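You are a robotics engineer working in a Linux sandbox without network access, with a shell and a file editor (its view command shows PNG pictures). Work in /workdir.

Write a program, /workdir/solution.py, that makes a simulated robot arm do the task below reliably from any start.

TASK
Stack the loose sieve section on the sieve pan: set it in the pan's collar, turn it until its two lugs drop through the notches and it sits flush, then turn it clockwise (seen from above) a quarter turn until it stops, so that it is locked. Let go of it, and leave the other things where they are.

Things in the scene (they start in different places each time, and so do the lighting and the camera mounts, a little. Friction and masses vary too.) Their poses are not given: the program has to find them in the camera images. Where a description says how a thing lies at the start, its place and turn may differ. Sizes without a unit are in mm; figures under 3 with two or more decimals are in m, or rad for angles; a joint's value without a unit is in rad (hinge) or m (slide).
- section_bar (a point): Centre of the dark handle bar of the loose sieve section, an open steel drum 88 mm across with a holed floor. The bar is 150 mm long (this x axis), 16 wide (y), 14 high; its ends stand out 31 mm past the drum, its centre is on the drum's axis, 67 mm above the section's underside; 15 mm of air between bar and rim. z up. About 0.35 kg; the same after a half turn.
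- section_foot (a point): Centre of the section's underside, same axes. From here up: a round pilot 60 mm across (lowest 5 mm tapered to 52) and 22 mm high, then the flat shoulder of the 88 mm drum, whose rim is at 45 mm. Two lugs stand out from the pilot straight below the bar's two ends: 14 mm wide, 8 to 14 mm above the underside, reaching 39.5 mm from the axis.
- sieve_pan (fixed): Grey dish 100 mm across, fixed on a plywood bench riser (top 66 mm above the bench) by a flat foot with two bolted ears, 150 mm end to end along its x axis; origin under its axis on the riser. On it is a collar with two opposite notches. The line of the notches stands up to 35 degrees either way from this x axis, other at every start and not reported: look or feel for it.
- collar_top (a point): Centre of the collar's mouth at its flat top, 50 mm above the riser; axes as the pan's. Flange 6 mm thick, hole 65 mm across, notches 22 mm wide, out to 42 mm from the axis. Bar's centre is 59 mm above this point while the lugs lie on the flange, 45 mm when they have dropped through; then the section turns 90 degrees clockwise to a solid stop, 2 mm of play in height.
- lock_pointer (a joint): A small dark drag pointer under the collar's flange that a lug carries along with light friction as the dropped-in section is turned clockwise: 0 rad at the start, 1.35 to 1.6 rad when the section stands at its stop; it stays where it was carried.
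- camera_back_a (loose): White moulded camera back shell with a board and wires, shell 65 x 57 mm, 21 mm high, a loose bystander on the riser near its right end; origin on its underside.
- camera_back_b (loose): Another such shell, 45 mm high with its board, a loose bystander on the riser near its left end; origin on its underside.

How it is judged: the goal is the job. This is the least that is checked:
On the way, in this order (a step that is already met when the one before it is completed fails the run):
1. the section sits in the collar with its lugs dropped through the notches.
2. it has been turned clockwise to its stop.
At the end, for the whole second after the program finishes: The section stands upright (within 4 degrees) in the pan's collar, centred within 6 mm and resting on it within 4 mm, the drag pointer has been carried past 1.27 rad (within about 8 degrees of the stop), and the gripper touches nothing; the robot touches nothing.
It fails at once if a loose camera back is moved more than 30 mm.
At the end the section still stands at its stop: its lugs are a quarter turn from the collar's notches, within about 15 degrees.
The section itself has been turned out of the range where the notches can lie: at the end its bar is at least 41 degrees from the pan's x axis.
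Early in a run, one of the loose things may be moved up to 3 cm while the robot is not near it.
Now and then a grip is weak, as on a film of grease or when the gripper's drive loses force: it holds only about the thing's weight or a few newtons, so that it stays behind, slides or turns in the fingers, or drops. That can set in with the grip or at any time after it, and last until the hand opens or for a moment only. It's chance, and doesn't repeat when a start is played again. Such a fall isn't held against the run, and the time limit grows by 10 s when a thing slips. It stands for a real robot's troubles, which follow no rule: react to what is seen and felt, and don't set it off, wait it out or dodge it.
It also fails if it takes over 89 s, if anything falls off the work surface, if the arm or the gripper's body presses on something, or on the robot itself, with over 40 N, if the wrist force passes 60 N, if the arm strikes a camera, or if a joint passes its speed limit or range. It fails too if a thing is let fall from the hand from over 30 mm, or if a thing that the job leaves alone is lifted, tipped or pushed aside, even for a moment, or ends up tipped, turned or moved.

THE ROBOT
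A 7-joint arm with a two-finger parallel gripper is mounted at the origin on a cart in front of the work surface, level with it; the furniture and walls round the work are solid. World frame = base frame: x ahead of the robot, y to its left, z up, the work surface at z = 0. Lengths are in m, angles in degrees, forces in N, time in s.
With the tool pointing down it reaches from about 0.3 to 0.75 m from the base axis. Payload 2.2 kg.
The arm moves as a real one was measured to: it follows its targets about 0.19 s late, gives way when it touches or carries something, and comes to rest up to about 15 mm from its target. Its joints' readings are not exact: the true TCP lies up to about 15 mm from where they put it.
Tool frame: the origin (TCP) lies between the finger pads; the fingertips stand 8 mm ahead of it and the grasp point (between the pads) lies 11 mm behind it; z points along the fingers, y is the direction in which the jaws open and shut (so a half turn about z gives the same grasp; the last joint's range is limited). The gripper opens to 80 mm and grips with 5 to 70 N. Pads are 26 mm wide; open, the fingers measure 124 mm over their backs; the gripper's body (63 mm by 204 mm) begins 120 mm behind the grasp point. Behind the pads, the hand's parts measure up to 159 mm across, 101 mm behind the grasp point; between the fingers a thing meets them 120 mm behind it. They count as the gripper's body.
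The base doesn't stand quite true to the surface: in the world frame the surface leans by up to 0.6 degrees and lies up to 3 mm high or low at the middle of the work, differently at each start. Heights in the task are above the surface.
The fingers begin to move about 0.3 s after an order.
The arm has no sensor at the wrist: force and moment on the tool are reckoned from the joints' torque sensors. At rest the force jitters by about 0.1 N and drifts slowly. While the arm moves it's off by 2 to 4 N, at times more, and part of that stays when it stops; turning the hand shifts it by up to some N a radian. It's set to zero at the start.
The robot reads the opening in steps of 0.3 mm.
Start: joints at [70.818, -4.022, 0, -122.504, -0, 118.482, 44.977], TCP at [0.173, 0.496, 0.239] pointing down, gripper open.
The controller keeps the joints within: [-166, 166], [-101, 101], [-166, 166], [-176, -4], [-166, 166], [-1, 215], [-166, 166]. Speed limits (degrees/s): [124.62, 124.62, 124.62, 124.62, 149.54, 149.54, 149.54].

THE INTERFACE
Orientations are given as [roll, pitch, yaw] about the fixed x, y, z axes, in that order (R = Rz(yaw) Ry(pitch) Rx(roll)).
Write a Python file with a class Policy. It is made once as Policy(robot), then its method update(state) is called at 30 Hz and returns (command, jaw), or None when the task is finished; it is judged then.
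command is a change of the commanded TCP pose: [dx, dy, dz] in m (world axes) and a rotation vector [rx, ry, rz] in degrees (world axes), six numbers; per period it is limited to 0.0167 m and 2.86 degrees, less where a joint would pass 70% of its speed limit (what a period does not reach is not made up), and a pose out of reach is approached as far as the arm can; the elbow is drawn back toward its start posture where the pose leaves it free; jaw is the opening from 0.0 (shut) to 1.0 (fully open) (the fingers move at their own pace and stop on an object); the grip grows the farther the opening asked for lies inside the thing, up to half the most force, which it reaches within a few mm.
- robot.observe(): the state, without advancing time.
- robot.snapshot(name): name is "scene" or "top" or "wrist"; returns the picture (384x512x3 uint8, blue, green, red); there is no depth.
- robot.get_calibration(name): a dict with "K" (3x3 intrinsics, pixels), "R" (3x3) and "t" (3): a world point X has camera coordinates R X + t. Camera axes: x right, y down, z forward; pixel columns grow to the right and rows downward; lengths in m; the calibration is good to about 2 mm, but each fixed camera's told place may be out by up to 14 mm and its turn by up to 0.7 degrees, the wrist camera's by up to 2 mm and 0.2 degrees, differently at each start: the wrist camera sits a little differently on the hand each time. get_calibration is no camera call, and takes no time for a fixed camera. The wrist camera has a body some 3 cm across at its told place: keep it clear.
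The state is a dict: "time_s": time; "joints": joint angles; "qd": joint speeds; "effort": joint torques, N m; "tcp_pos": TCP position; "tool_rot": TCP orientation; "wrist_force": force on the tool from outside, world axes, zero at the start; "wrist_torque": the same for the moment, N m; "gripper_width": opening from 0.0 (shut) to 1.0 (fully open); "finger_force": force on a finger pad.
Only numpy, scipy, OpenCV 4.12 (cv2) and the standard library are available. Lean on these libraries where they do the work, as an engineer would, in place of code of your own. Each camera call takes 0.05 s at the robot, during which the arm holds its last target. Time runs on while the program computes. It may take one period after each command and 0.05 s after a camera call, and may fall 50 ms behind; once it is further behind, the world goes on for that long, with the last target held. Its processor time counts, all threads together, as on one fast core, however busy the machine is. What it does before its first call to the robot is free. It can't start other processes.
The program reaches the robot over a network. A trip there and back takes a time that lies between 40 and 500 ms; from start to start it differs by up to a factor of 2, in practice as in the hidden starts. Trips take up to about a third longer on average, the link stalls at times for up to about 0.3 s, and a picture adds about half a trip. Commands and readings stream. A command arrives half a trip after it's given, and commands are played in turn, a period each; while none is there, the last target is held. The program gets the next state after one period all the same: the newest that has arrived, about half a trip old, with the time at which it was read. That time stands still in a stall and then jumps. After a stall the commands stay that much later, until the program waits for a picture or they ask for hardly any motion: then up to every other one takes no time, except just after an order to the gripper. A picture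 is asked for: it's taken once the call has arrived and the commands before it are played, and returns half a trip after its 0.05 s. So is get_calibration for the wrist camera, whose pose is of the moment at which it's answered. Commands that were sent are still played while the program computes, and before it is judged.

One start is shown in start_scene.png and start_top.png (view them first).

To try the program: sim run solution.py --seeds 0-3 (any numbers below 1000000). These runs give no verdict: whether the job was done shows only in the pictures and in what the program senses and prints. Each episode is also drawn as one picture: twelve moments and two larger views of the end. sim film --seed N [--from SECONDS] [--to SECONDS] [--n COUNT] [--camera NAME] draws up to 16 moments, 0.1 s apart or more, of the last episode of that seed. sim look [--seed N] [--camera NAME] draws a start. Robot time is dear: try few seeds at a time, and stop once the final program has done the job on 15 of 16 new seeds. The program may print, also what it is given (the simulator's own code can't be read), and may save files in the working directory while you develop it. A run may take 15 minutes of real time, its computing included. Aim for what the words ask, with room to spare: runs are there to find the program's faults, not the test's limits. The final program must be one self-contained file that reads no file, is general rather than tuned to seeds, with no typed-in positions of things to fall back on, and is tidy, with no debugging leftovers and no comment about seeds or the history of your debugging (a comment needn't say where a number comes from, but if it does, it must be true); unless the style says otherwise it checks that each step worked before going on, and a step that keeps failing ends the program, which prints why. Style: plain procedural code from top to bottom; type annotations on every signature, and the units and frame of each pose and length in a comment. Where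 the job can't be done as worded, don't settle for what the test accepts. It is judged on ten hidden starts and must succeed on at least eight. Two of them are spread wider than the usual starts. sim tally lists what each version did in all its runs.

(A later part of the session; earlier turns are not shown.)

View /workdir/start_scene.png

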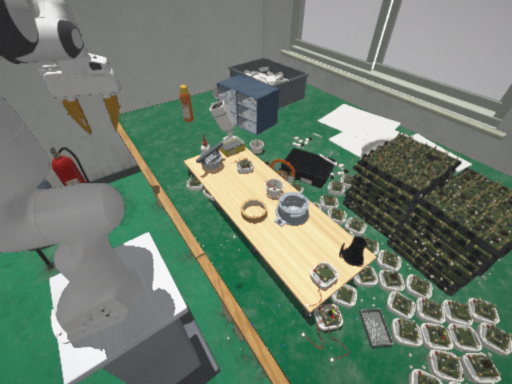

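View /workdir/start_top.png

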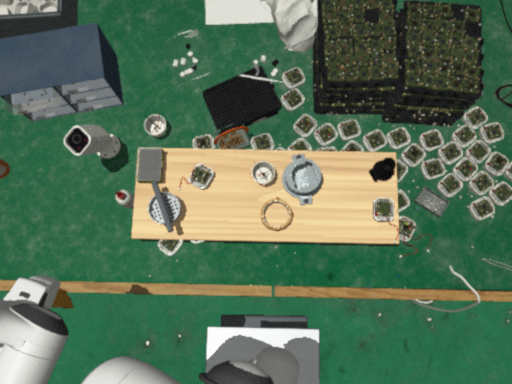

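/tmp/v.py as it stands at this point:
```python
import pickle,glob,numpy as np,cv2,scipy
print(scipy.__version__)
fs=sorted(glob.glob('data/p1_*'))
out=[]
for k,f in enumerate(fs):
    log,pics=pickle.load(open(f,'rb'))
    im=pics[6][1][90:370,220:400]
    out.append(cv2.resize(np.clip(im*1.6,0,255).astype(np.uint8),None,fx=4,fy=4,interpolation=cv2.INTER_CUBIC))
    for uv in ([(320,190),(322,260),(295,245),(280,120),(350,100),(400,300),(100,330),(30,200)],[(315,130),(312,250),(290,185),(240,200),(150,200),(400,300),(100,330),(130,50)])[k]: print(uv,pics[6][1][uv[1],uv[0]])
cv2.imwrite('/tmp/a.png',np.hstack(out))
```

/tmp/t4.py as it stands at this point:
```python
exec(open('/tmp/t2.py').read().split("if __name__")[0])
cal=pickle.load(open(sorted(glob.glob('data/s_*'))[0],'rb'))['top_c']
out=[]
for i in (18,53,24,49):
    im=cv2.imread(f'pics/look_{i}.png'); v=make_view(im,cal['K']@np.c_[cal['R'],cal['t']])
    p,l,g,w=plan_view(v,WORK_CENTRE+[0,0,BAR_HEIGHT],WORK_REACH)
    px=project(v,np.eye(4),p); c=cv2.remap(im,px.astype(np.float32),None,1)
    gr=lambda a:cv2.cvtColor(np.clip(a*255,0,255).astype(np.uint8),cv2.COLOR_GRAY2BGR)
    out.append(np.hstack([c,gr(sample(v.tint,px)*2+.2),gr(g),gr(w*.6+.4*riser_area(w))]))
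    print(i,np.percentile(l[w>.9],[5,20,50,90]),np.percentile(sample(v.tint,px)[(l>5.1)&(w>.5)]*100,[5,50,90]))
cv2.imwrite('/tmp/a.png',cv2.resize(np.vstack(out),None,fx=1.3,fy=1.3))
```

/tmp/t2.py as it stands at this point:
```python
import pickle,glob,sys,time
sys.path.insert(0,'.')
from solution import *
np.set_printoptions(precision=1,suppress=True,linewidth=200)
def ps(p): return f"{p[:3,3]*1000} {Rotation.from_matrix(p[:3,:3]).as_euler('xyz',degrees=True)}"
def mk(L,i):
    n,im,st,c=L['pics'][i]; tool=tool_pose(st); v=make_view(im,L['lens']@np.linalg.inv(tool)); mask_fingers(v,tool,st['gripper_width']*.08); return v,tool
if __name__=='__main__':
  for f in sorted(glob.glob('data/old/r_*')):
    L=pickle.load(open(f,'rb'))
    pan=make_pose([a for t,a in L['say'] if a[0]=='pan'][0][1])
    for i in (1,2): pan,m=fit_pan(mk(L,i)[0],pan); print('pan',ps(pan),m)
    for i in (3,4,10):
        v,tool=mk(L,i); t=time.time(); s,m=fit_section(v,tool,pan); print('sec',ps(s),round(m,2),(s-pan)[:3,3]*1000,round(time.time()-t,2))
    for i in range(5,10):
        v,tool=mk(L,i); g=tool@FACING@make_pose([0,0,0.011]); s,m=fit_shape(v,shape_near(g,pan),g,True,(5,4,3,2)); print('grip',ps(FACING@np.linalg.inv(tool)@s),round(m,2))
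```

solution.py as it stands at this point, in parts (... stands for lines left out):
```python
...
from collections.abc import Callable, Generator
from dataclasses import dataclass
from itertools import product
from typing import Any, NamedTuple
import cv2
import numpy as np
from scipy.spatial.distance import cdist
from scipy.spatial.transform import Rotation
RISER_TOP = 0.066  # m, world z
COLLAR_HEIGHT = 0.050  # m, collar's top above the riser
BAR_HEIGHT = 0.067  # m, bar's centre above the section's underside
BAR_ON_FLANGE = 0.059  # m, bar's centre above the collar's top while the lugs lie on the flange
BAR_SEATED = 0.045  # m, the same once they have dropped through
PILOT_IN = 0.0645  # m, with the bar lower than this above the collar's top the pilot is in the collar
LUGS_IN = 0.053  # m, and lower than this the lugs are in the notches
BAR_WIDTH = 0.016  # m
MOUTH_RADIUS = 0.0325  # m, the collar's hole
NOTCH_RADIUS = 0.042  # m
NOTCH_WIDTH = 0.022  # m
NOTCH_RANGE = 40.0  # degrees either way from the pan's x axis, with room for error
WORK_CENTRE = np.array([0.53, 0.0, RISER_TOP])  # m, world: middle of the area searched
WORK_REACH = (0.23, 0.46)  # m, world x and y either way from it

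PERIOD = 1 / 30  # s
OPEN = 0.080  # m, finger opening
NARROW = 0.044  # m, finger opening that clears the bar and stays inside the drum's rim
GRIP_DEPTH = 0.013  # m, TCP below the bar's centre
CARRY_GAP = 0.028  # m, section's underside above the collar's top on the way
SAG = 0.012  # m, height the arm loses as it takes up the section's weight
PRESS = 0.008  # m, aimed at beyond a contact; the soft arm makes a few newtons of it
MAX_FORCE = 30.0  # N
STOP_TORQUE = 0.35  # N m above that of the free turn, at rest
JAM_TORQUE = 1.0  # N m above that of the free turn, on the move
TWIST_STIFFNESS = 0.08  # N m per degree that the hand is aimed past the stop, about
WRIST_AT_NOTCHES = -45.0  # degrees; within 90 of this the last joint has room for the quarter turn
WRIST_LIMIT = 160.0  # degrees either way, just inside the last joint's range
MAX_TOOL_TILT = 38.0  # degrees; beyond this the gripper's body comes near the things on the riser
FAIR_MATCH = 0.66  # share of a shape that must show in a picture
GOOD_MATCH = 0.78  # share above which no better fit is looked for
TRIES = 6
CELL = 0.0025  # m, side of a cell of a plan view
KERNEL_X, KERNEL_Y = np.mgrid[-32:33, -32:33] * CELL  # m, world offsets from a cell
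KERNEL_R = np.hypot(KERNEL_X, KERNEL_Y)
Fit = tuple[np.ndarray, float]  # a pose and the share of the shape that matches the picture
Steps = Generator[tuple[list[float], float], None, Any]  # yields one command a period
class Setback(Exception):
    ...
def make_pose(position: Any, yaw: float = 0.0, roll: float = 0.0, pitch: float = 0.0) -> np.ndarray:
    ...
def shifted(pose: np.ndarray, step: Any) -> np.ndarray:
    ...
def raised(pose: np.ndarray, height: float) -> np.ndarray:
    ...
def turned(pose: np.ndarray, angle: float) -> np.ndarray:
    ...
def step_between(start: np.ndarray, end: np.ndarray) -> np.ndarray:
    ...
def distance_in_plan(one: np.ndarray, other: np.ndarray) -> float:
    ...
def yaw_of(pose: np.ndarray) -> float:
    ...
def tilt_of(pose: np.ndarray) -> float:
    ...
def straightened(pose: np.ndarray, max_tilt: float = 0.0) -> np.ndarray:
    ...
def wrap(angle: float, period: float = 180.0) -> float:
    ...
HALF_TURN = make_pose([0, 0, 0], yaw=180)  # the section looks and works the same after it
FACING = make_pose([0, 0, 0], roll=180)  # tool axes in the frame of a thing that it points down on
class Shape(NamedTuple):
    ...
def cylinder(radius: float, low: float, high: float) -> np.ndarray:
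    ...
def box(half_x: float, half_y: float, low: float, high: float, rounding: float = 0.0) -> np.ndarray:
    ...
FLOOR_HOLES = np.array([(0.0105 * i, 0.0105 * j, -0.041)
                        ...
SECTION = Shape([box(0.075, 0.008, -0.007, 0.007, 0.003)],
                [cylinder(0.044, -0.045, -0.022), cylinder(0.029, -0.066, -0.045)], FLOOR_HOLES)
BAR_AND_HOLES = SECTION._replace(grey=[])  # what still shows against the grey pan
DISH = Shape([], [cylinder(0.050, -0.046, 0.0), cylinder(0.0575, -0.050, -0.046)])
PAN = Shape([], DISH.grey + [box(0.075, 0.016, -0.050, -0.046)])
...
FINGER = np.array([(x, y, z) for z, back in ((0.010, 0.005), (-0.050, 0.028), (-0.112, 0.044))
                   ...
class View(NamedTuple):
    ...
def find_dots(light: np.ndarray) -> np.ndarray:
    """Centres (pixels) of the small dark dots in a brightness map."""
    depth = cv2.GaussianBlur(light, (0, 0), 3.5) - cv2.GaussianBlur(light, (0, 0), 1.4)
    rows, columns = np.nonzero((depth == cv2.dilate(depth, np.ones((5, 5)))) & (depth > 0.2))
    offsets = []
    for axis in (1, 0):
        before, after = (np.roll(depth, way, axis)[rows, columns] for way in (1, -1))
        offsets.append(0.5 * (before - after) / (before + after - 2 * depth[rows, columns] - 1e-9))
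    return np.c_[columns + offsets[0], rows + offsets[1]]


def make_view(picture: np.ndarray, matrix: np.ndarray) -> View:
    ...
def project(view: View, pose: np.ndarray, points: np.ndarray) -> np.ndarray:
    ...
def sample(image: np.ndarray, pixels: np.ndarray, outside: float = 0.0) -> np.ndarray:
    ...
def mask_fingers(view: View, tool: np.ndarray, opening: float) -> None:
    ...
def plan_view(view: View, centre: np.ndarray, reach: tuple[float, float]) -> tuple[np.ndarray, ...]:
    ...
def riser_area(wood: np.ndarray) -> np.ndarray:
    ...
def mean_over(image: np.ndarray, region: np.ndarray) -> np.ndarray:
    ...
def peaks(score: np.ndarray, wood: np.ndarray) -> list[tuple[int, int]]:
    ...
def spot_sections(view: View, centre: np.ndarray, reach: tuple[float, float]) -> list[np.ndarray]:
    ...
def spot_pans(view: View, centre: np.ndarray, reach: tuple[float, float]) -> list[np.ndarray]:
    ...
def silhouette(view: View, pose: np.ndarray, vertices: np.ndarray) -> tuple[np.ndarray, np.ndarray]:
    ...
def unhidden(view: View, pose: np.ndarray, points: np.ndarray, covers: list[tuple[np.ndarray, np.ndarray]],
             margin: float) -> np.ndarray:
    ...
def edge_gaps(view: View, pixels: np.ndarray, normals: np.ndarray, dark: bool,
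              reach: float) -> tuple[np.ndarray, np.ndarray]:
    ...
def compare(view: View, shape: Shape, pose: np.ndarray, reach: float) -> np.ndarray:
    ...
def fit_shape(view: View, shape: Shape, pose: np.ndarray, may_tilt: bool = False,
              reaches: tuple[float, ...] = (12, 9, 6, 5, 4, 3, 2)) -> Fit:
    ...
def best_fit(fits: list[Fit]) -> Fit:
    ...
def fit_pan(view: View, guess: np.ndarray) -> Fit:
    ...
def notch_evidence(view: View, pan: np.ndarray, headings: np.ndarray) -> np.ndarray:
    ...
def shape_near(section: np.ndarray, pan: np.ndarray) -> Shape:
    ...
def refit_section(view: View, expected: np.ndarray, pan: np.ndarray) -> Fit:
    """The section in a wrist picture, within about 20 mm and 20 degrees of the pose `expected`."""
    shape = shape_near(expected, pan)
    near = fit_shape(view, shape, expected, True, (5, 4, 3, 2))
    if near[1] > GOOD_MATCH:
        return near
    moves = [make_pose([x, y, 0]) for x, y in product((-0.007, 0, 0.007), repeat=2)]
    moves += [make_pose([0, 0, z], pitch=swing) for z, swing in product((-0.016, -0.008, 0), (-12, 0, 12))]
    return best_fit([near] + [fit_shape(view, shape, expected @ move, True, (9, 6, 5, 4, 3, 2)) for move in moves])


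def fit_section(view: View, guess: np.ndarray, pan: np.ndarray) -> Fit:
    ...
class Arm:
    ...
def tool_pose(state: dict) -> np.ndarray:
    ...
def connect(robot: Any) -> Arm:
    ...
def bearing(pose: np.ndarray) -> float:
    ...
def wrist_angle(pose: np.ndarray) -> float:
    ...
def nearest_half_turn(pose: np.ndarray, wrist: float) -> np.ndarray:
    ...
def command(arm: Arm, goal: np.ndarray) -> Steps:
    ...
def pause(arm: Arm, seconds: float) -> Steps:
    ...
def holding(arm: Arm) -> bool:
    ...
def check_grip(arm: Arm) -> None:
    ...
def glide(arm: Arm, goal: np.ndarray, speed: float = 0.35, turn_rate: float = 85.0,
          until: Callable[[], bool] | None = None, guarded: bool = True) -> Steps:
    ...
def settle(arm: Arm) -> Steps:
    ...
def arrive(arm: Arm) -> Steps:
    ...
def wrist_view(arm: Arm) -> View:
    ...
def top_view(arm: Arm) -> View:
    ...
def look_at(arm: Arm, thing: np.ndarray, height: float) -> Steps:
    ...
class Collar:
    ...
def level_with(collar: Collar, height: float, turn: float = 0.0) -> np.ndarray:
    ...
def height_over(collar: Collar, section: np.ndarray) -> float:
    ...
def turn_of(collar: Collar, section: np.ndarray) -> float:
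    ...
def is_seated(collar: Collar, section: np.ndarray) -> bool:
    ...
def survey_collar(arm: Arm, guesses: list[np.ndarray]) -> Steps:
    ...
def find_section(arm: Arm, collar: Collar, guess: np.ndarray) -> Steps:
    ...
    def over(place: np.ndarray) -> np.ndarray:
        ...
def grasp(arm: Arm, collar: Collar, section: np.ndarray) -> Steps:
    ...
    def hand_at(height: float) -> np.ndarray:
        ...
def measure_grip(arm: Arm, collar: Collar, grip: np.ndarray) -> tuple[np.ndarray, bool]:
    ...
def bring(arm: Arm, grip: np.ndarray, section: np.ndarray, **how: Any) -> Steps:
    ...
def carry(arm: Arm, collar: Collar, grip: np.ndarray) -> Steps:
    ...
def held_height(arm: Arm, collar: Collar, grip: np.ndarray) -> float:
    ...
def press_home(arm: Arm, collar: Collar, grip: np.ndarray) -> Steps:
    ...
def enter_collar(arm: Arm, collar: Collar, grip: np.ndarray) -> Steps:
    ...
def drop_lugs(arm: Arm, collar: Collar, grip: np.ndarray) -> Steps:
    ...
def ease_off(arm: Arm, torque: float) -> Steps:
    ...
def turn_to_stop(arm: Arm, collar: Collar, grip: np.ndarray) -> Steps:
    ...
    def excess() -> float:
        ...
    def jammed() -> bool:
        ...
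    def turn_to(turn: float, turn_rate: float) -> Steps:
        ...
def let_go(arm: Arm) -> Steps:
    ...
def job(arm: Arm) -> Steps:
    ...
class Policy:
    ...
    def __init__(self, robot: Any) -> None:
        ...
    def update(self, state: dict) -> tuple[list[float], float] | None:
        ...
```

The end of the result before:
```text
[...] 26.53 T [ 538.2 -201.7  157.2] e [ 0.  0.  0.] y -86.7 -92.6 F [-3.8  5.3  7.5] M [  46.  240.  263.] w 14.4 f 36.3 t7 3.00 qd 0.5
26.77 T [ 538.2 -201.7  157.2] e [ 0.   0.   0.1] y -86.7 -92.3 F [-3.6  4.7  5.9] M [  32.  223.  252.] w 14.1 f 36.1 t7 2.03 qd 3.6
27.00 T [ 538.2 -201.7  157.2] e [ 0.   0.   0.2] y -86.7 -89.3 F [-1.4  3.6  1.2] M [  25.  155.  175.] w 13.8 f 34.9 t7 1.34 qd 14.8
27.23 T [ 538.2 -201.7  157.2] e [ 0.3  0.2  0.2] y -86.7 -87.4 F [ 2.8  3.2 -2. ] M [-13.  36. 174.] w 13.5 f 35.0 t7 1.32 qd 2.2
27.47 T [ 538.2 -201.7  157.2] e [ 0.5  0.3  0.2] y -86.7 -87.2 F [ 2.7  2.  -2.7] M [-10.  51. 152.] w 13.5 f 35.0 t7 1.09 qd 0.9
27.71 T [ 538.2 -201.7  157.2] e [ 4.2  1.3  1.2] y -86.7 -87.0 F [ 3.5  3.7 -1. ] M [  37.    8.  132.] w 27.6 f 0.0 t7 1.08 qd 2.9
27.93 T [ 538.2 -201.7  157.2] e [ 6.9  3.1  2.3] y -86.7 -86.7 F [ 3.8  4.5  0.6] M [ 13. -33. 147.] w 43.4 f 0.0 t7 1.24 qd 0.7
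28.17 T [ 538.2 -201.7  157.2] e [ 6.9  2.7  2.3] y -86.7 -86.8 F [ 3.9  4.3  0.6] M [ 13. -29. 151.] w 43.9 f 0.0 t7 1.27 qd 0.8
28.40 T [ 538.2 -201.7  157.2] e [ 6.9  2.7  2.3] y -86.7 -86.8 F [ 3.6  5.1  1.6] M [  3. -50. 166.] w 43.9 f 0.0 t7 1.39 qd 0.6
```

```bash
cd /workdir; sed -i 's/^PRESS = 0.008/PRESS = 0.011/' solution.py; awk 'length>120{print FNR}' solution.py; (sim run solution.py --seeds 2000-2007;  sim run solution.py --seeds 2008-2015) | grep -v -e drawn -e printed; sim tally | tail -3
python3 - <<'E'
import cv2,glob,numpy as np
o=[]
for s in range(2000,2016):
    a=cv2.imread(sorted(glob.glob(f'pics/film_*_{s}.png'))[-1])[675:,:600]
    a=cv2.resize(a,(480,360),interpolation=cv2.INTER_AREA); cv2.putText(a,str(s),(380,25),0,.8,(0,0,255),2); o.append(a[:290])
cv2.imwrite('/tmp/a.png',np.vstack([np.hstack(o[i:i+4]) for i in range(0,16,4)]))
E
```

View /tmp/a.png

```text
seed 2000: ran (47.04 s, 2.65 s of it while the program computed)
  peaks (forces smoothed over 0.04 s; joint_speed as a share of its limit): {'wrist_N': 10.56, 'joint_speed': 0.65}
    Locked: the section is seated, 95 degrees clockwise of the notches.
seed 2001: ran (31.74 s, 1.21 s of it while the program computed)
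  peaks (forces smoothed over 0.04 s; joint_speed as a share of its limit): {'wrist_N': 11.12, 'joint_speed': 0.44}
    Locked: the section is seated, 93 degrees clockwise of the notches.
seed 2002: ran (52.41 s, 1.48 s of it while the program computed)
  peaks (forces smoothed over 0.04 s; joint_speed as a share of its limit): {'wrist_N': 13.08, 'joint_speed': 0.59}
    Setback at 17.1 s: the section is not between the fingers.
    Setback at 26.4 s: the section is not between the fingers.
    Locked: the section is seated, 92 degrees clockwise of the notches.
seed 2003: ran (32.81 s, 1.11 s of it while the program computed)
  peaks (forces smoothed over 0.04 s; joint_speed as a share of its limit): {'wrist_N': 12.2, 'joint_speed': 0.43}
    Locked: the section is seated, 93 degrees clockwise of the notches.
seed 2004: ran (29.84 s, 1.13 s of it while the program computed)
  peaks (forces smoothed over 0.04 s; joint_speed as a share of its limit): {'wrist_N': 11.97, 'joint_speed': 0.44}
    Locked: the section is seated, 94 degrees clockwise of the notches.
seed 2005: ran (32.19 s, 1.16 s of it while the program computed)
  peaks (forces smoothed over 0.04 s; joint_speed as a share of its limit): {'wrist_N': 8.57, 'joint_speed': 0.44}
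    Locked: the section is seated, 94 degrees clockwise of the notches.
seed 2006: ran (34.86 s, 1.04 s of it while the program computed)
  peaks (forces smoothed over 0.04 s; joint_speed as a share of its limit): {'wrist_N': 10.6, 'joint_speed': 0.56}
    Locked: the section is seated, 93 degrees clockwise of the notches.
seed 2007: ran (29.07 s, 0.94 s of it while the program computed)
  peaks (forces smoothed over 0.04 s; joint_speed as a share of its limit): {'wrist_N': 10.48, 'joint_speed': 0.58}
    Locked: the section is seated, 93 degrees clockwise of the notches.
8 run
seed 2008: ran (34.28 s, 0.83 s of it while the program computed)
  peaks (forces smoothed over 0.04 s; joint_speed as a share of its limit): {'wrist_N': 13.89, 'joint_speed': 0.57}
    Locked: the section is seated, 93 degrees clockwise of the notches.
seed 2009: ran (33.22 s, 0.72 s of it while the program computed)
  peaks (forces smoothed over 0.04 s; joint_speed as a share of its limit): {'wrist_N': 13.56, 'joint_speed': 0.58}
    Locked: the section is seated, 93 degrees clockwise of the notches.
seed 2010: ran (31.82 s, 0.63 s of it while the program computed)
  peaks (forces smoothed over 0.04 s; joint_speed as a share of its limit): {'wrist_N': 12.26, 'joint_speed': 0.6}
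    Locked: the section is seated, 94 degrees clockwise of the notches.
seed 2011: ran (32.02 s, 0.75 s of it while the program computed)
  peaks (forces smoothed over 0.04 s; joint_speed as a share of its limit): {'wrist_N': 11.89, 'joint_speed': 0.44}
    Locked: the section is seated, 93 degrees clockwise of the notches.
seed 2012: ran (34.42 s, 0.43 s of it while the program computed)
  peaks (forces smoothed over 0.04 s; joint_speed as a share of its limit): {'wrist_N': 13.28, 'joint_speed': 0.57}
    Locked: the section is seated, 93 degrees clockwise of the notches.
seed 2013: ran (31.97 s, 0.82 s of it while the program computed)
  peaks (forces smoothed over 0.04 s; joint_speed as a share of its limit): {'wrist_N': 14.38, 'joint_speed': 0.43}
    Locked: the section is seated, 94 degrees clockwise of the notches.
seed 2014: ran (32.74 s, 0.54 s of it while the program computed)
  peaks (forces smoothed over 0.04 s; joint_speed as a share of its limit): {'wrist_N': 12.26, 'joint_speed': 0.57}
    Locked: the section is seated, 94 degrees clockwise of the notches.
seed 2015: ran (32.16 s, 0.84 s of it while the program computed)
  peaks (forces smoothed over 0.04 s; joint_speed as a share of its limit): {'wrist_N': 14.15, 'joint_speed': 0.58}
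    Locked: the section is seated, 94 degrees clockwise of the notches.
8 run
version 12, solution.py: 16 runs, on seeds 1000-1015; peak wrist force 13 N, highest fall 0 mm, largest shift of a thing to be left alone 0 mm
version 13, dev/logged.py: 5 runs, on seeds 1007-1011; peak wrist force 12 N, highest fall 0 mm, largest shift of a thing to be left alone 0 mm
version 14, solution.py as it stands: 16 runs, on seeds 2000-2015; peak wrist force 14 N, highest fall 0 mm, largest shift of a thing to be left alone 0 mm
```

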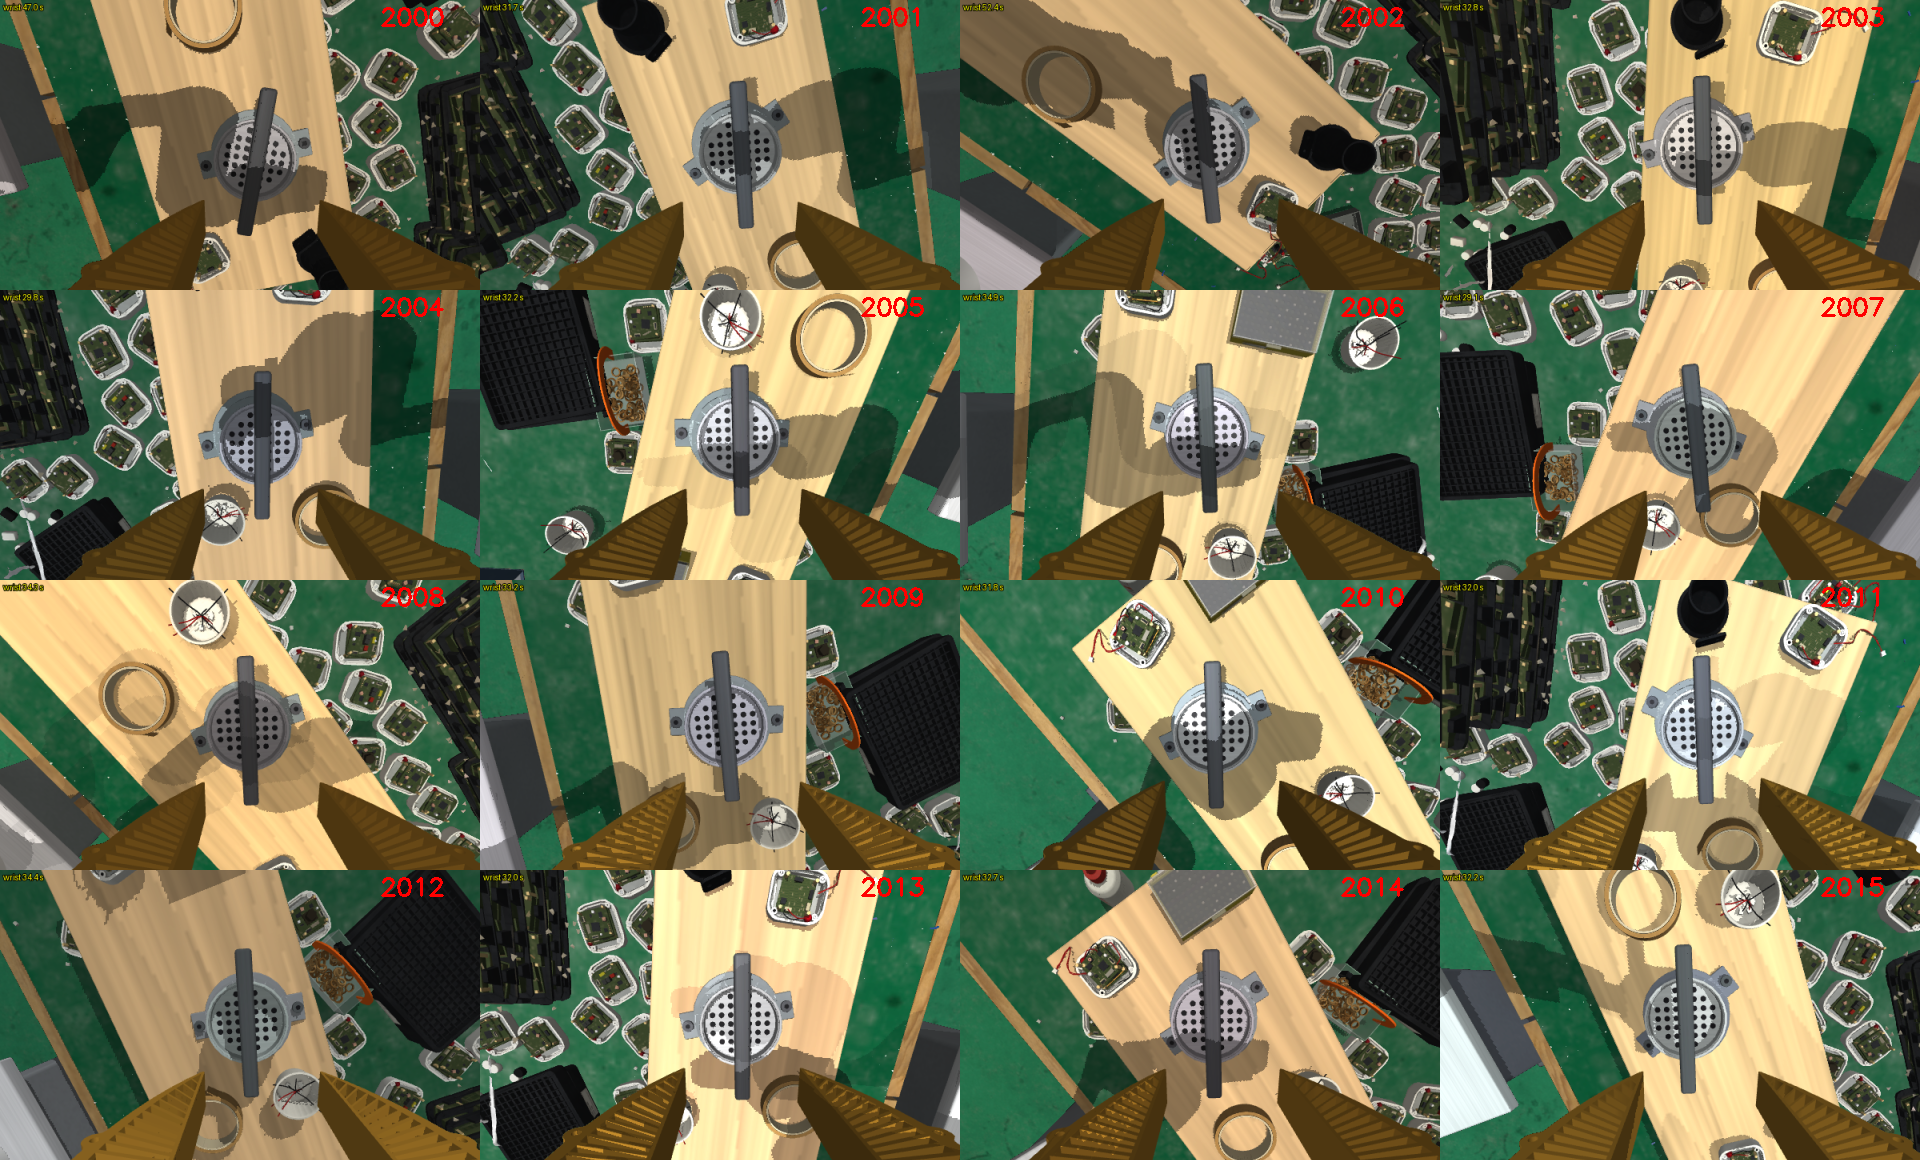

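```bash
cd /workdir; sim film --seed 2000 --from 20 --to 46 --n 16 --camera wrist; cp $(ls -t pics/part_*_2000.png | head -1) /tmp/b.png
```

View /tmp/b.png

```text
picture: /workdir/pics/part_2_2000.png
```

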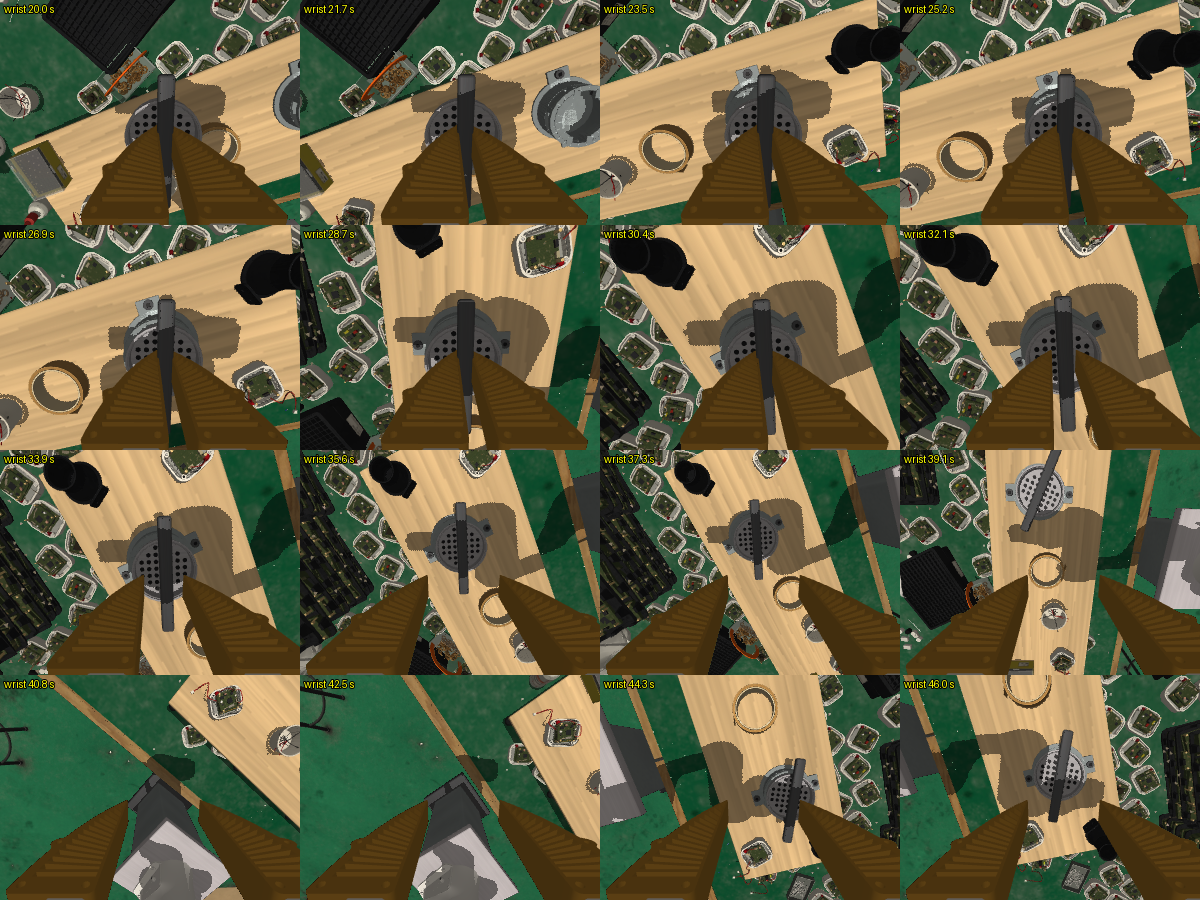

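```bash
cd /workdir; cat solution.py dev/wrap.py > dev/logged.py; sim run dev/logged.py --seeds 2000 | tee /tmp/o.txt | grep -v drawn; cat > /tmp/t6.py <<'E'
exec(open('/tmp/t2.py').read().split("if __name__")[0])
L=pickle.load(open(sys.argv[1],'rb')); C=L['collar']
for i,k,p in L['fits']:
    v,tool=mk(L,i)
    if k=='sec' and L['pics'][i][2]['gripper_width']>.9 and i>4:
        print(i,[ps(s) for s in spot_sections(v,np.r_[C[:2,3],C[2,3]+.017],(.17,.17))])
        s,m=fit_shape(v,BAR_AND_HOLES,C@make_pose([0,0,.045],-93),True); r=compare(v,BAR_AND_HOLES,s,2)
        print('  ',ps(s),m,'bar',r[r[:,7]==1,6].mean(),'holes',r[r[:,7]>1,6].mean(),L['pics'][i][1][140:190,250:300].mean((0,1)))
E
python3 /tmp/t6.py $(grep -o 'data/r.*' /tmp/o.txt)
```

```text
seed 2000: ran (43.65 s, 1.47 s of it while the program computed)
  peaks (forces smoothed over 0.04 s; joint_speed as a share of its limit): {'wrist_N': 26.84, 'joint_speed': 0.65}
  printed:
    0.1 lag 0.53
    4.3 pan [ 550.8 -189.3  124.2] [ 0.   0.  -2.2] 0.86
    8.2 pan [ 552.2 -187.2  123.2] [ 0.   0.  -1.7] 0.87
    8.2 collar [ 552.2 -187.2  123.2] [  0.   0. -18.]
    13.1 sec [633.7  63.1 146.5] [  1.2   0.2 157. ] 0.95 rel [ 81.5 250.3  23.4]
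    18.2 grasp [-4.3  0.  11.3] [-0. -0.  0.] w 13.5 34.98
    20.0 grip [-4.  -0.3 12.2] [-0.  -0.   0.1] True 34.98
    23.2 grip [-5.1  0.9 20.6] [-2.  10.8 -0.7] True 34.98
    27.5 grip [-6.1 -0.5 10.1] [-3.5  5.8  0.6] True 35.0
    27.5 press [ 9.9  3.6 68. ] [-1.2 -8.2  1. ]
    29.7 grip [-5.  -0.2 11. ] [-0.  -0.   0.2] True 35.0
    32.8 press [-0.7  0.5 49.2] [ 0.1  1.3 -0.2]
    37.6 stop [-3.9  3.2 50.1] [ -2.1   0.1 -98.3] Mz 0.14 q7 141.66
    41.6 sec [ 549.2 -185.3  169.9] [-1.4  1.6 68. ] 0.73 rel [-3.   1.9 46.7]
    Locked: the section is seated, 94 degrees clockwise of the notches.
    data/r_3093071734.pkl
1 run
9 ['[ 547.2 -179.7  140.2] [ 0.   0.  67.5]', '[ 652.2 -234.7  140.2] [  0.   0. 150.]', '[ 664.7 -289.7  140.2] [ 0.   0.  97.5]']
   [ 549.2 -185.2  169.8] [   1.4   -1.7 -111.9] 0.734457630950671 bar 0.754899966779729 holes 0.7058823529411765 [67.9 72.  77.2]
```

```bash
cd /workdir; cat > /tmp/t7.py <<'E'
exec(open('/tmp/t2.py').read().split("if __name__")[0])
L=pickle.load(open('data/r_3093071734.pkl','rb')); C=L['collar']; out=[]
for i in (5,6,7,8):
    v,tool=mk(L,i); g=tool@FACING@make_pose([-.004,0,.0115])
    s,m=fit_shape(v,BAR_AND_HOLES,g,True,(5,4,3,2)); r=compare(v,BAR_AND_HOLES,g,3)
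    d=cv2.GaussianBlur(v.light,(0,0),3.5)-cv2.GaussianBlur(v.light,(0,0),1.4)
    h=r[r[:,7]>1][:,:3]; px=project(v,g,h[:len(h)//2]); print(i,ps(FACING@np.linalg.inv(tool)@s),m,'bar',r[r[:,7]==1,6].mean(),(sample(cv2.dilate(d,np.ones((5,5))),px[None])[0]*100).round())
    o=cv2.resize(np.clip(L['pics'][i][1]*2.0,0,255).astype(np.uint8),None,fx=3,fy=3,interpolation=cv2.INTER_CUBIC)
    for q in v.dots: cv2.circle(o,((q+.5)*3).astype(int),6,(0,255,0))
    for q,c in zip(project(v,s,r[:,:3]),r[:,6]): cv2.circle(o,((q+.5)*3).astype(int),1,(0,0,255) if c<.5 else (0,255,255),-1)
    out.append(o[320:820,620:1080])
cv2.imwrite('/tmp/a.png',np.hstack(out))
E
python3 /tmp/t7.py
```

View /tmp/a.png

```text
5 [-5.7  0.2 10.6] [-0.3 -2.5  0.3] 0.7078799411202922 bar 0.9042815275910036 [24. 39. 18. 22. 40. 18. 15. 17.]
6 [-5.8 -0.2  9.5] [ 0.3 -1.8  0.6] 0.6552829495105976 bar 0.7254331481813545 [40. 38. 23. 28. 40. 20. 17. 16.]
7 [-6.1 -0.5 10.1] [-3.5  5.9  0.5] 0.8151536898953574 bar 0.8352973607611166 [-4. -4. -1.  2. -2. -6.  1.  7.]
8 [-6.   0.2 11. ] [-0.6 -1.3  0.2] 0.9079495676253971 bar 0.9052956924891807 [22. 32. 23. 31. 36. 27. 26. 23.]
```

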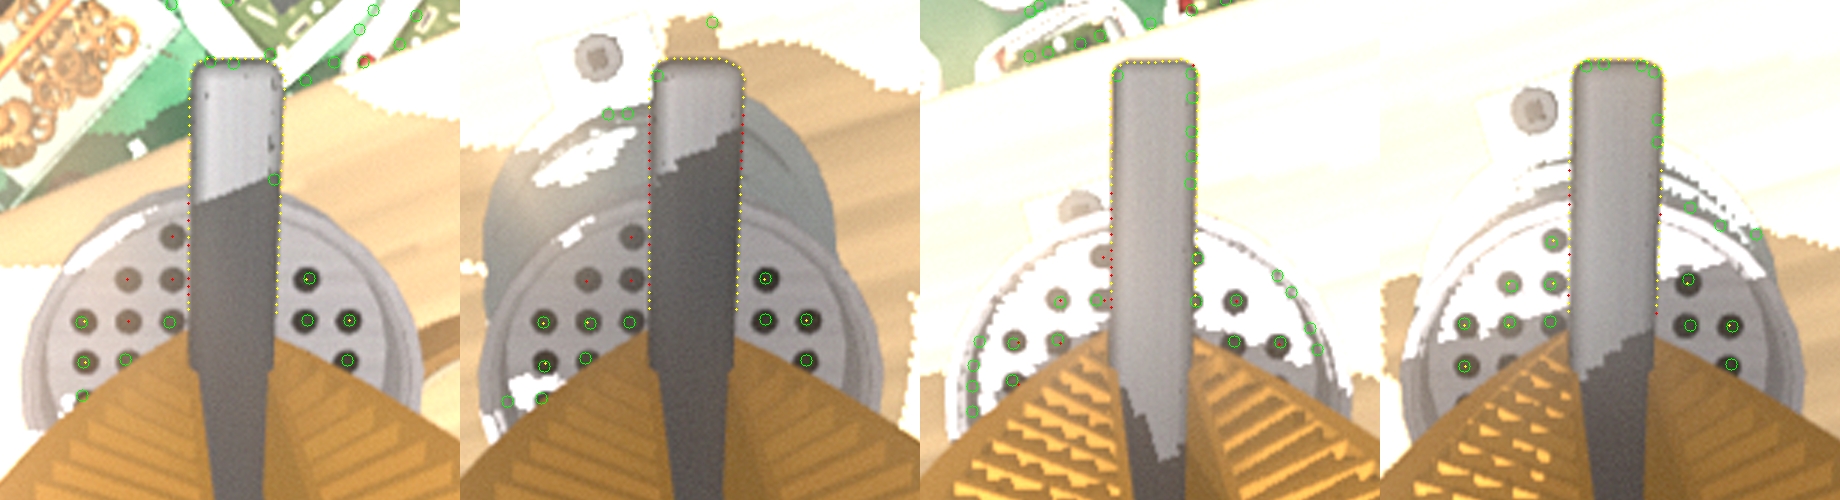

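```bash
cd /workdir; cp solution.py dev/v14.py; python3 - <<'E'
s=open('solution.py').read()
def rep(a,b):
    global s
    assert s.count(a)==1,a
    s=s.replace(a,b)
rep("(depth > 0.2))","(depth > 0.09))")
rep('''    """The section in a wrist picture, within about 20 mm and 20 degrees of the pose `expected`."""''','''    """The section in a wrist picture, within about 20 mm and 20 degrees of the pose `expected`.
    The holes repeat, so a fit far from that pose has to be clearly the better one."""''')
rep('''    return best_fit([near] + [fit_shape(view, shape, expected @ move, True, (9, 6, 5, 4, 3, 2)) for move in moves])''','''    far = best_fit([fit_shape(view, shape, expected @ move, True, (9, 6, 5, 4, 3, 2)) for move in moves])
    return far if far[1] > near[1] + 0.1 else near''')
open('solution.py','w').write(s)
E
cat > /tmp/t8.py <<'E'
exec(open('/tmp/t2.py').read().split("if __name__")[0])
from multiprocessing import Pool
cv2.setNumThreads(1)
def one(f):
    L=pickle.load(open(f,'rb')); C=L['collar']; o=[]; seen=set()
    for i,k,p in L['fits']:
        if k!='sec' or i in seen: continue
        seen.add(i); v,tool=mk(L,i); wide=L['pics'][i][2]['gripper_width']>.9
        s,m=fit_section(v,tool@make_pose([.03,0,0]),C) if wide else refit_section(v,p,C)
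        d=np.linalg.norm((s-p)[:3,3])*1000
        o.append(('look' if wide else 'hand',m,d,f,i))
    for i in (1,2):   # pictures of the empty pan: anything found at the pan is false
        v,tool=mk(L,i); s,m=fit_section(v,C,C)
        real=[p for j,k,p in L['fits'] if k=='sec'][0]
        if distance_in_plan(s,real)>.04: o.append(('false',m,0,f,i))
    return o
R=sum(Pool(4).map(one,sorted(glob.glob('data/r_*'))),[])
np.set_printoptions(precision=2)
for k in ('look','hand','false'):
    r=[x for x in R if x[0]==k]; print(k,len(r),'match pct 0/5/50/95/100',np.percentile([x[1] for x in r],[0,5,50,95,100]),'moved>3mm',[(round(x[1],2),round(x[2],1),x[3],x[4]) for x in r if x[2]>3])
E
OMP_NUM_THREADS=1 OPENBLAS_NUM_THREADS=1 python3 /tmp/t8.py; python3 /tmp/t7.py
```

```text
look 107 match pct 0/5/50/95/100 [0.72 0.84 0.91 0.99 1.  ] moved>3mm [(0.93, np.float64(3.6), 'data/r_1819020992.pkl', 15)]
hand 99 match pct 0/5/50/95/100 [0.7  0.79 0.91 1.   1.  ] moved>3mm []
false 77 match pct 0/5/50/95/100 [0.18 0.21 0.29 0.44 0.53] moved>3mm []
5 [-5.8  0.1 10.3] [-0.2 -2.2  0.4] 0.8580534928901629 bar 0.9042815275910036 [24. 39. 18. 22. 40. 18. 15. 17.]
6 [-5.8 -0.3  9.5] [ 0.5 -1.6  0.6] 0.7781998679826134 bar 0.7254331481813545 [40. 38. 23. 28. 40. 20. 17. 16.]
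7 [-6.1 -0.5 10.1] [-3.5  5.9  0.5] 0.8151536898953574 bar 0.8352973607611166 [-4. -4. -1.  2. -2. -6.  1.  7.]
8 [-6.   0.2 11. ] [-0.6 -1.3  0.2] 0.9079495676253971 bar 0.9052956924891807 [22. 32. 23. 31. 36. 27. 26. 23.]
```

```bash
cd /workdir; (sim run solution.py --seeds 2000; sim run solution.py --seeds 3000-3007;  sim run solution.py --seeds 3008-3015) | grep -v -e drawn -e printed; sim tally | tail -3; awk 'length>120{print FNR}' solution.py; grep -n -i -E "seed|debug|open\(|pickle" solution.py
python3 - <<'E'
import cv2,glob,numpy as np
o=[]
for s in range(3000,3016):
    a=cv2.imread(sorted(glob.glob(f'pics/film_*_{s}.png'))[-1])[675:,:600]
    a=cv2.resize(a,(480,360),interpolation=cv2.INTER_AREA); cv2.putText(a,str(s),(380,25),0,.8,(0,0,255),2); o.append(a[:290])
cv2.imwrite('/tmp/a.png',np.vstack([np.hstack(o[i:i+4]) for i in range(0,16,4)]))
E
```

View /tmp/a.png

```text
seed 2000: ran (36.08 s, 0.66 s of it while the program computed)
  peaks (forces smoothed over 0.04 s; joint_speed as a share of its limit): {'wrist_N': 10.29, 'joint_speed': 0.65}
    Locked: the section is seated, 95 degrees clockwise of the notches.
1 run
seed 3000: ran (34.73 s, 2.09 s of it while the program computed)
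  peaks (forces smoothed over 0.04 s; joint_speed as a share of its limit): {'wrist_N': 14.27, 'joint_speed': 0.58}
    Locked: the section is seated, 92 degrees clockwise of the notches.
seed 3001: ran (31.57 s, 1.72 s of it while the program computed)
  peaks (forces smoothed over 0.04 s; joint_speed as a share of its limit): {'wrist_N': 8.85, 'joint_speed': 0.68}
    Locked: the section is seated, 93 degrees clockwise of the notches.
seed 3002: ran (35.68 s, 1.55 s of it while the program computed)
  peaks (forces smoothed over 0.04 s; joint_speed as a share of its limit): {'wrist_N': 12.71, 'joint_speed': 0.66}
    Locked: the section is seated, 93 degrees clockwise of the notches.
seed 3003: ran (30.06 s, 2.36 s of it while the program computed)
  peaks (forces smoothed over 0.04 s; joint_speed as a share of its limit): {'wrist_N': 9.92, 'joint_speed': 0.64}
    Locked: the section is seated, 92 degrees clockwise of the notches.
seed 3004: ran (37.79 s, 1.46 s of it while the program computed)
  peaks (forces smoothed over 0.04 s; joint_speed as a share of its limit): {'wrist_N': 11.03, 'joint_speed': 0.59}
    Locked: the section is seated, 93 degrees clockwise of the notches.
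seed 3005: ran (31.18 s, 1.13 s of it while the program computed)
  peaks (forces smoothed over 0.04 s; joint_speed as a share of its limit): {'wrist_N': 12.36, 'joint_speed': 0.53}
    Locked: the section is seated, 94 degrees clockwise of the notches.
seed 3006: ran (31.92 s, 1.55 s of it while the program computed)
  peaks (forces smoothed over 0.04 s; joint_speed as a share of its limit): {'wrist_N': 11.81, 'joint_speed': 0.43}
    Locked: the section is seated, 93 degrees clockwise of the notches.
seed 3007: ran (35.08 s, 0.72 s of it while the program computed)
  peaks (forces smoothed over 0.04 s; joint_speed as a share of its limit): {'wrist_N': 13.19, 'joint_speed': 0.56}
    Locked: the section is seated, 91 degrees clockwise of the notches.
8 run
seed 3008: ran (36.91 s, 1.1 s of it while the program computed)
  peaks (forces smoothed over 0.04 s; joint_speed as a share of its limit): {'wrist_N': 9.64, 'joint_speed': 0.56}
    Locked: the section is seated, 94 degrees clockwise of the notches.
seed 3009: ran (32.97 s, 0.62 s of it while the program computed)
  peaks (forces smoothed over 0.04 s; joint_speed as a share of its limit): {'wrist_N': 11.63, 'joint_speed': 0.57}
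    Locked: the section is seated, 94 degrees clockwise of the notches.
seed 3010: ran (31.32 s, 1.19 s of it while the program computed)
  peaks (forces smoothed over 0.04 s; joint_speed as a share of its limit): {'wrist_N': 10.53, 'joint_speed': 0.44}
    Locked: the section is seated, 95 degrees clockwise of the notches.
seed 3011: ran (32.95 s, 1.23 s of it while the program computed)
  peaks (forces smoothed over 0.04 s; joint_speed as a share of its limit): {'wrist_N': 12.0, 'joint_speed': 0.43}
    Locked: the section is seated, 93 degrees clockwise of the notches.
seed 3012: ran (31.59 s, 0.61 s of it while the program computed)
  peaks (forces smoothed over 0.04 s; joint_speed as a share of its limit): {'wrist_N': 12.72, 'joint_speed': 0.47}
    Locked: the section is seated, 93 degrees clockwise of the notches.
seed 3013: ran (32.56 s, 0.8 s of it while the program computed)
  peaks (forces smoothed over 0.04 s; joint_speed as a share of its limit): {'wrist_N': 11.85, 'joint_speed': 0.44}
    Locked: the section is seated, 94 degrees clockwise of the notches.
seed 3014: ran (30.95 s, 0.54 s of it while the program computed)
  peaks (forces smoothed over 0.04 s; joint_speed as a share of its limit): {'wrist_N': 4.66, 'joint_speed': 0.44}
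    Locked: the section is seated, 94 degrees clockwise of the notches.
seed 3015: ran (33.58 s, 0.54 s of it while the program computed)
  peaks (forces smoothed over 0.04 s; joint_speed as a share of its limit): {'wrist_N': 13.5, 'joint_speed': 0.58}
    Locked: the section is seated, 92 degrees clockwise of the notches.
8 run
version 14, solution.py: 16 runs, on seeds 2000-2015; peak wrist force 14 N, highest fall 0 mm, largest shift of a thing to be left alone 0 mm
version 15, dev/logged.py: 1 runs, on seeds 2000; peak wrist force 27 N, highest fall 0 mm, largest shift of a thing to be left alone 0 mm
version 16, solution.py as it stands: 17 runs, on seeds 2000,3000-3015; peak wrist force 14 N, highest fall 0 mm, largest shift of a thing to be left alone 0 mm
```

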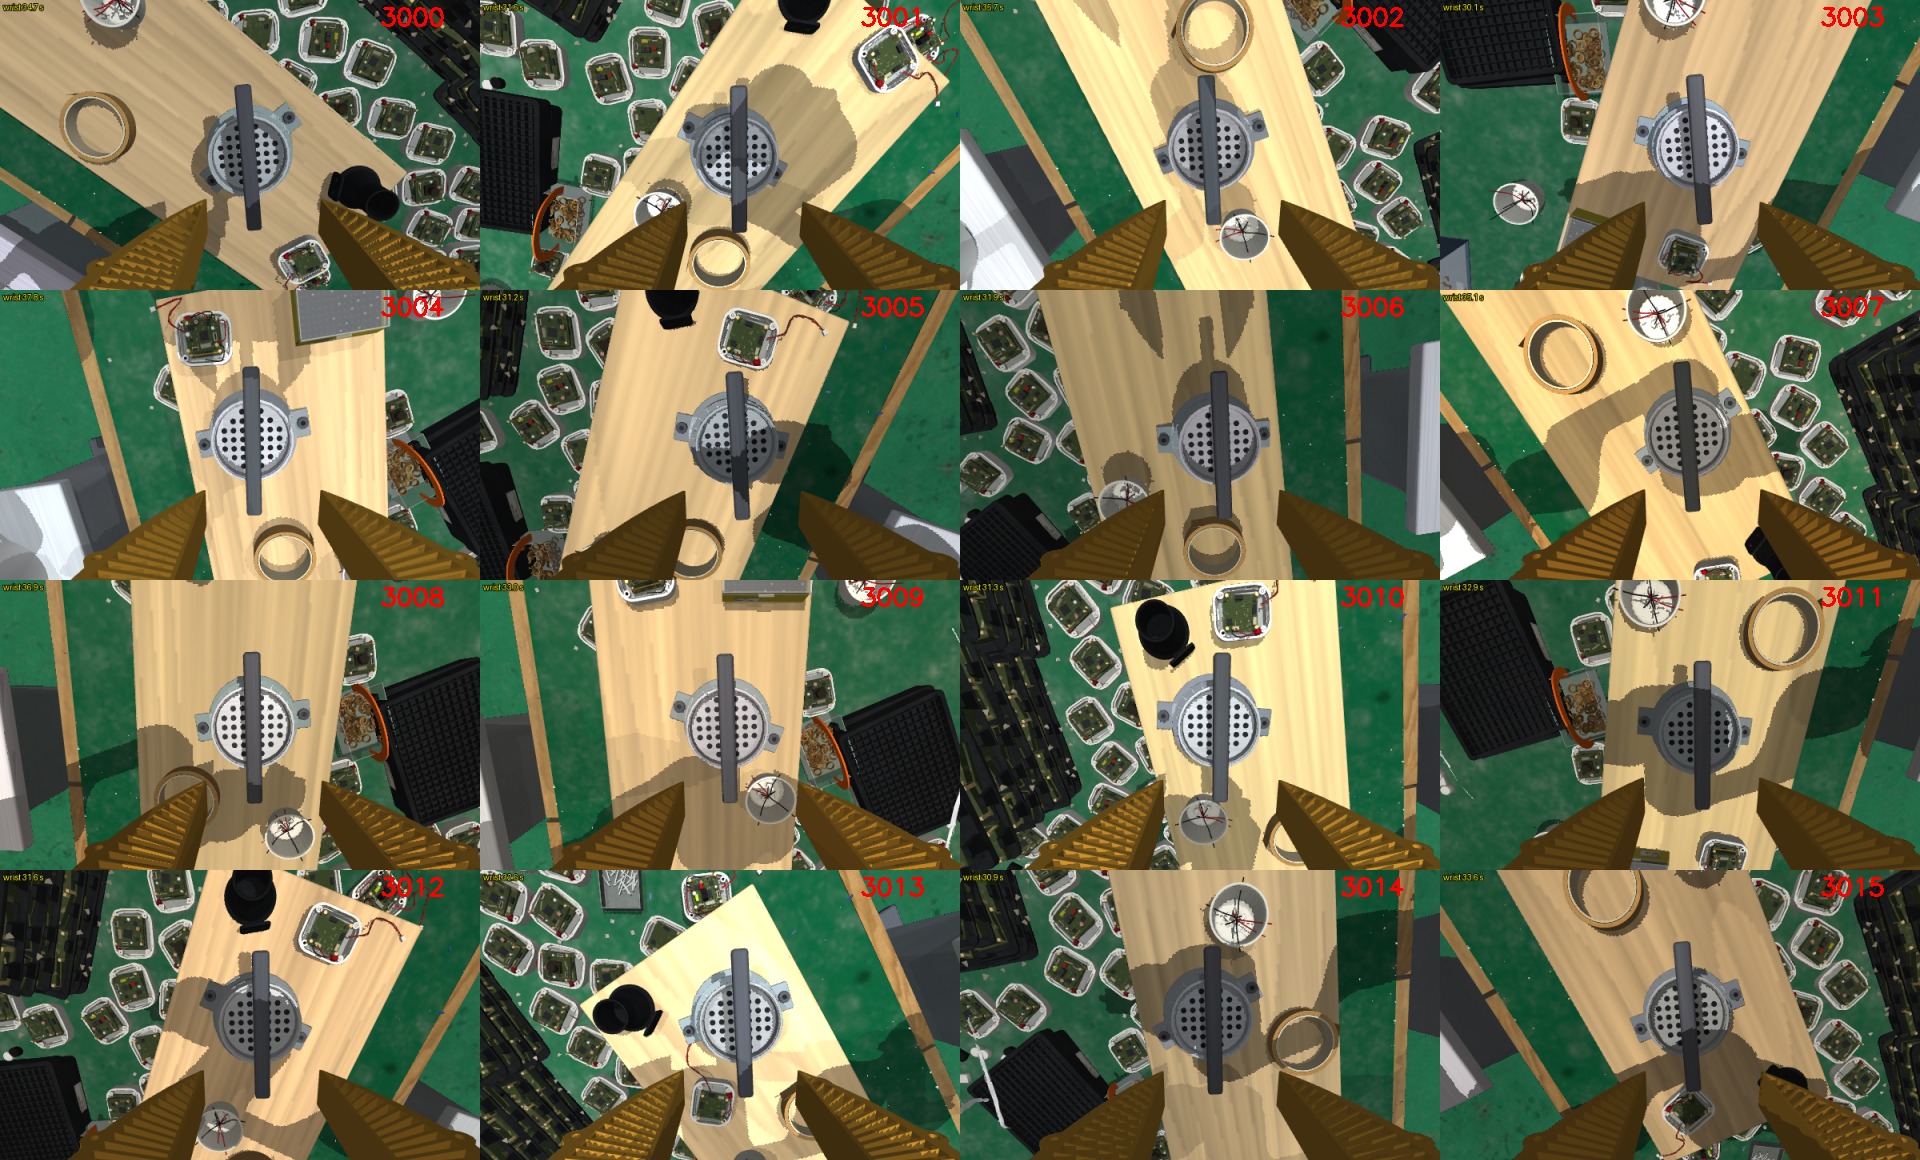

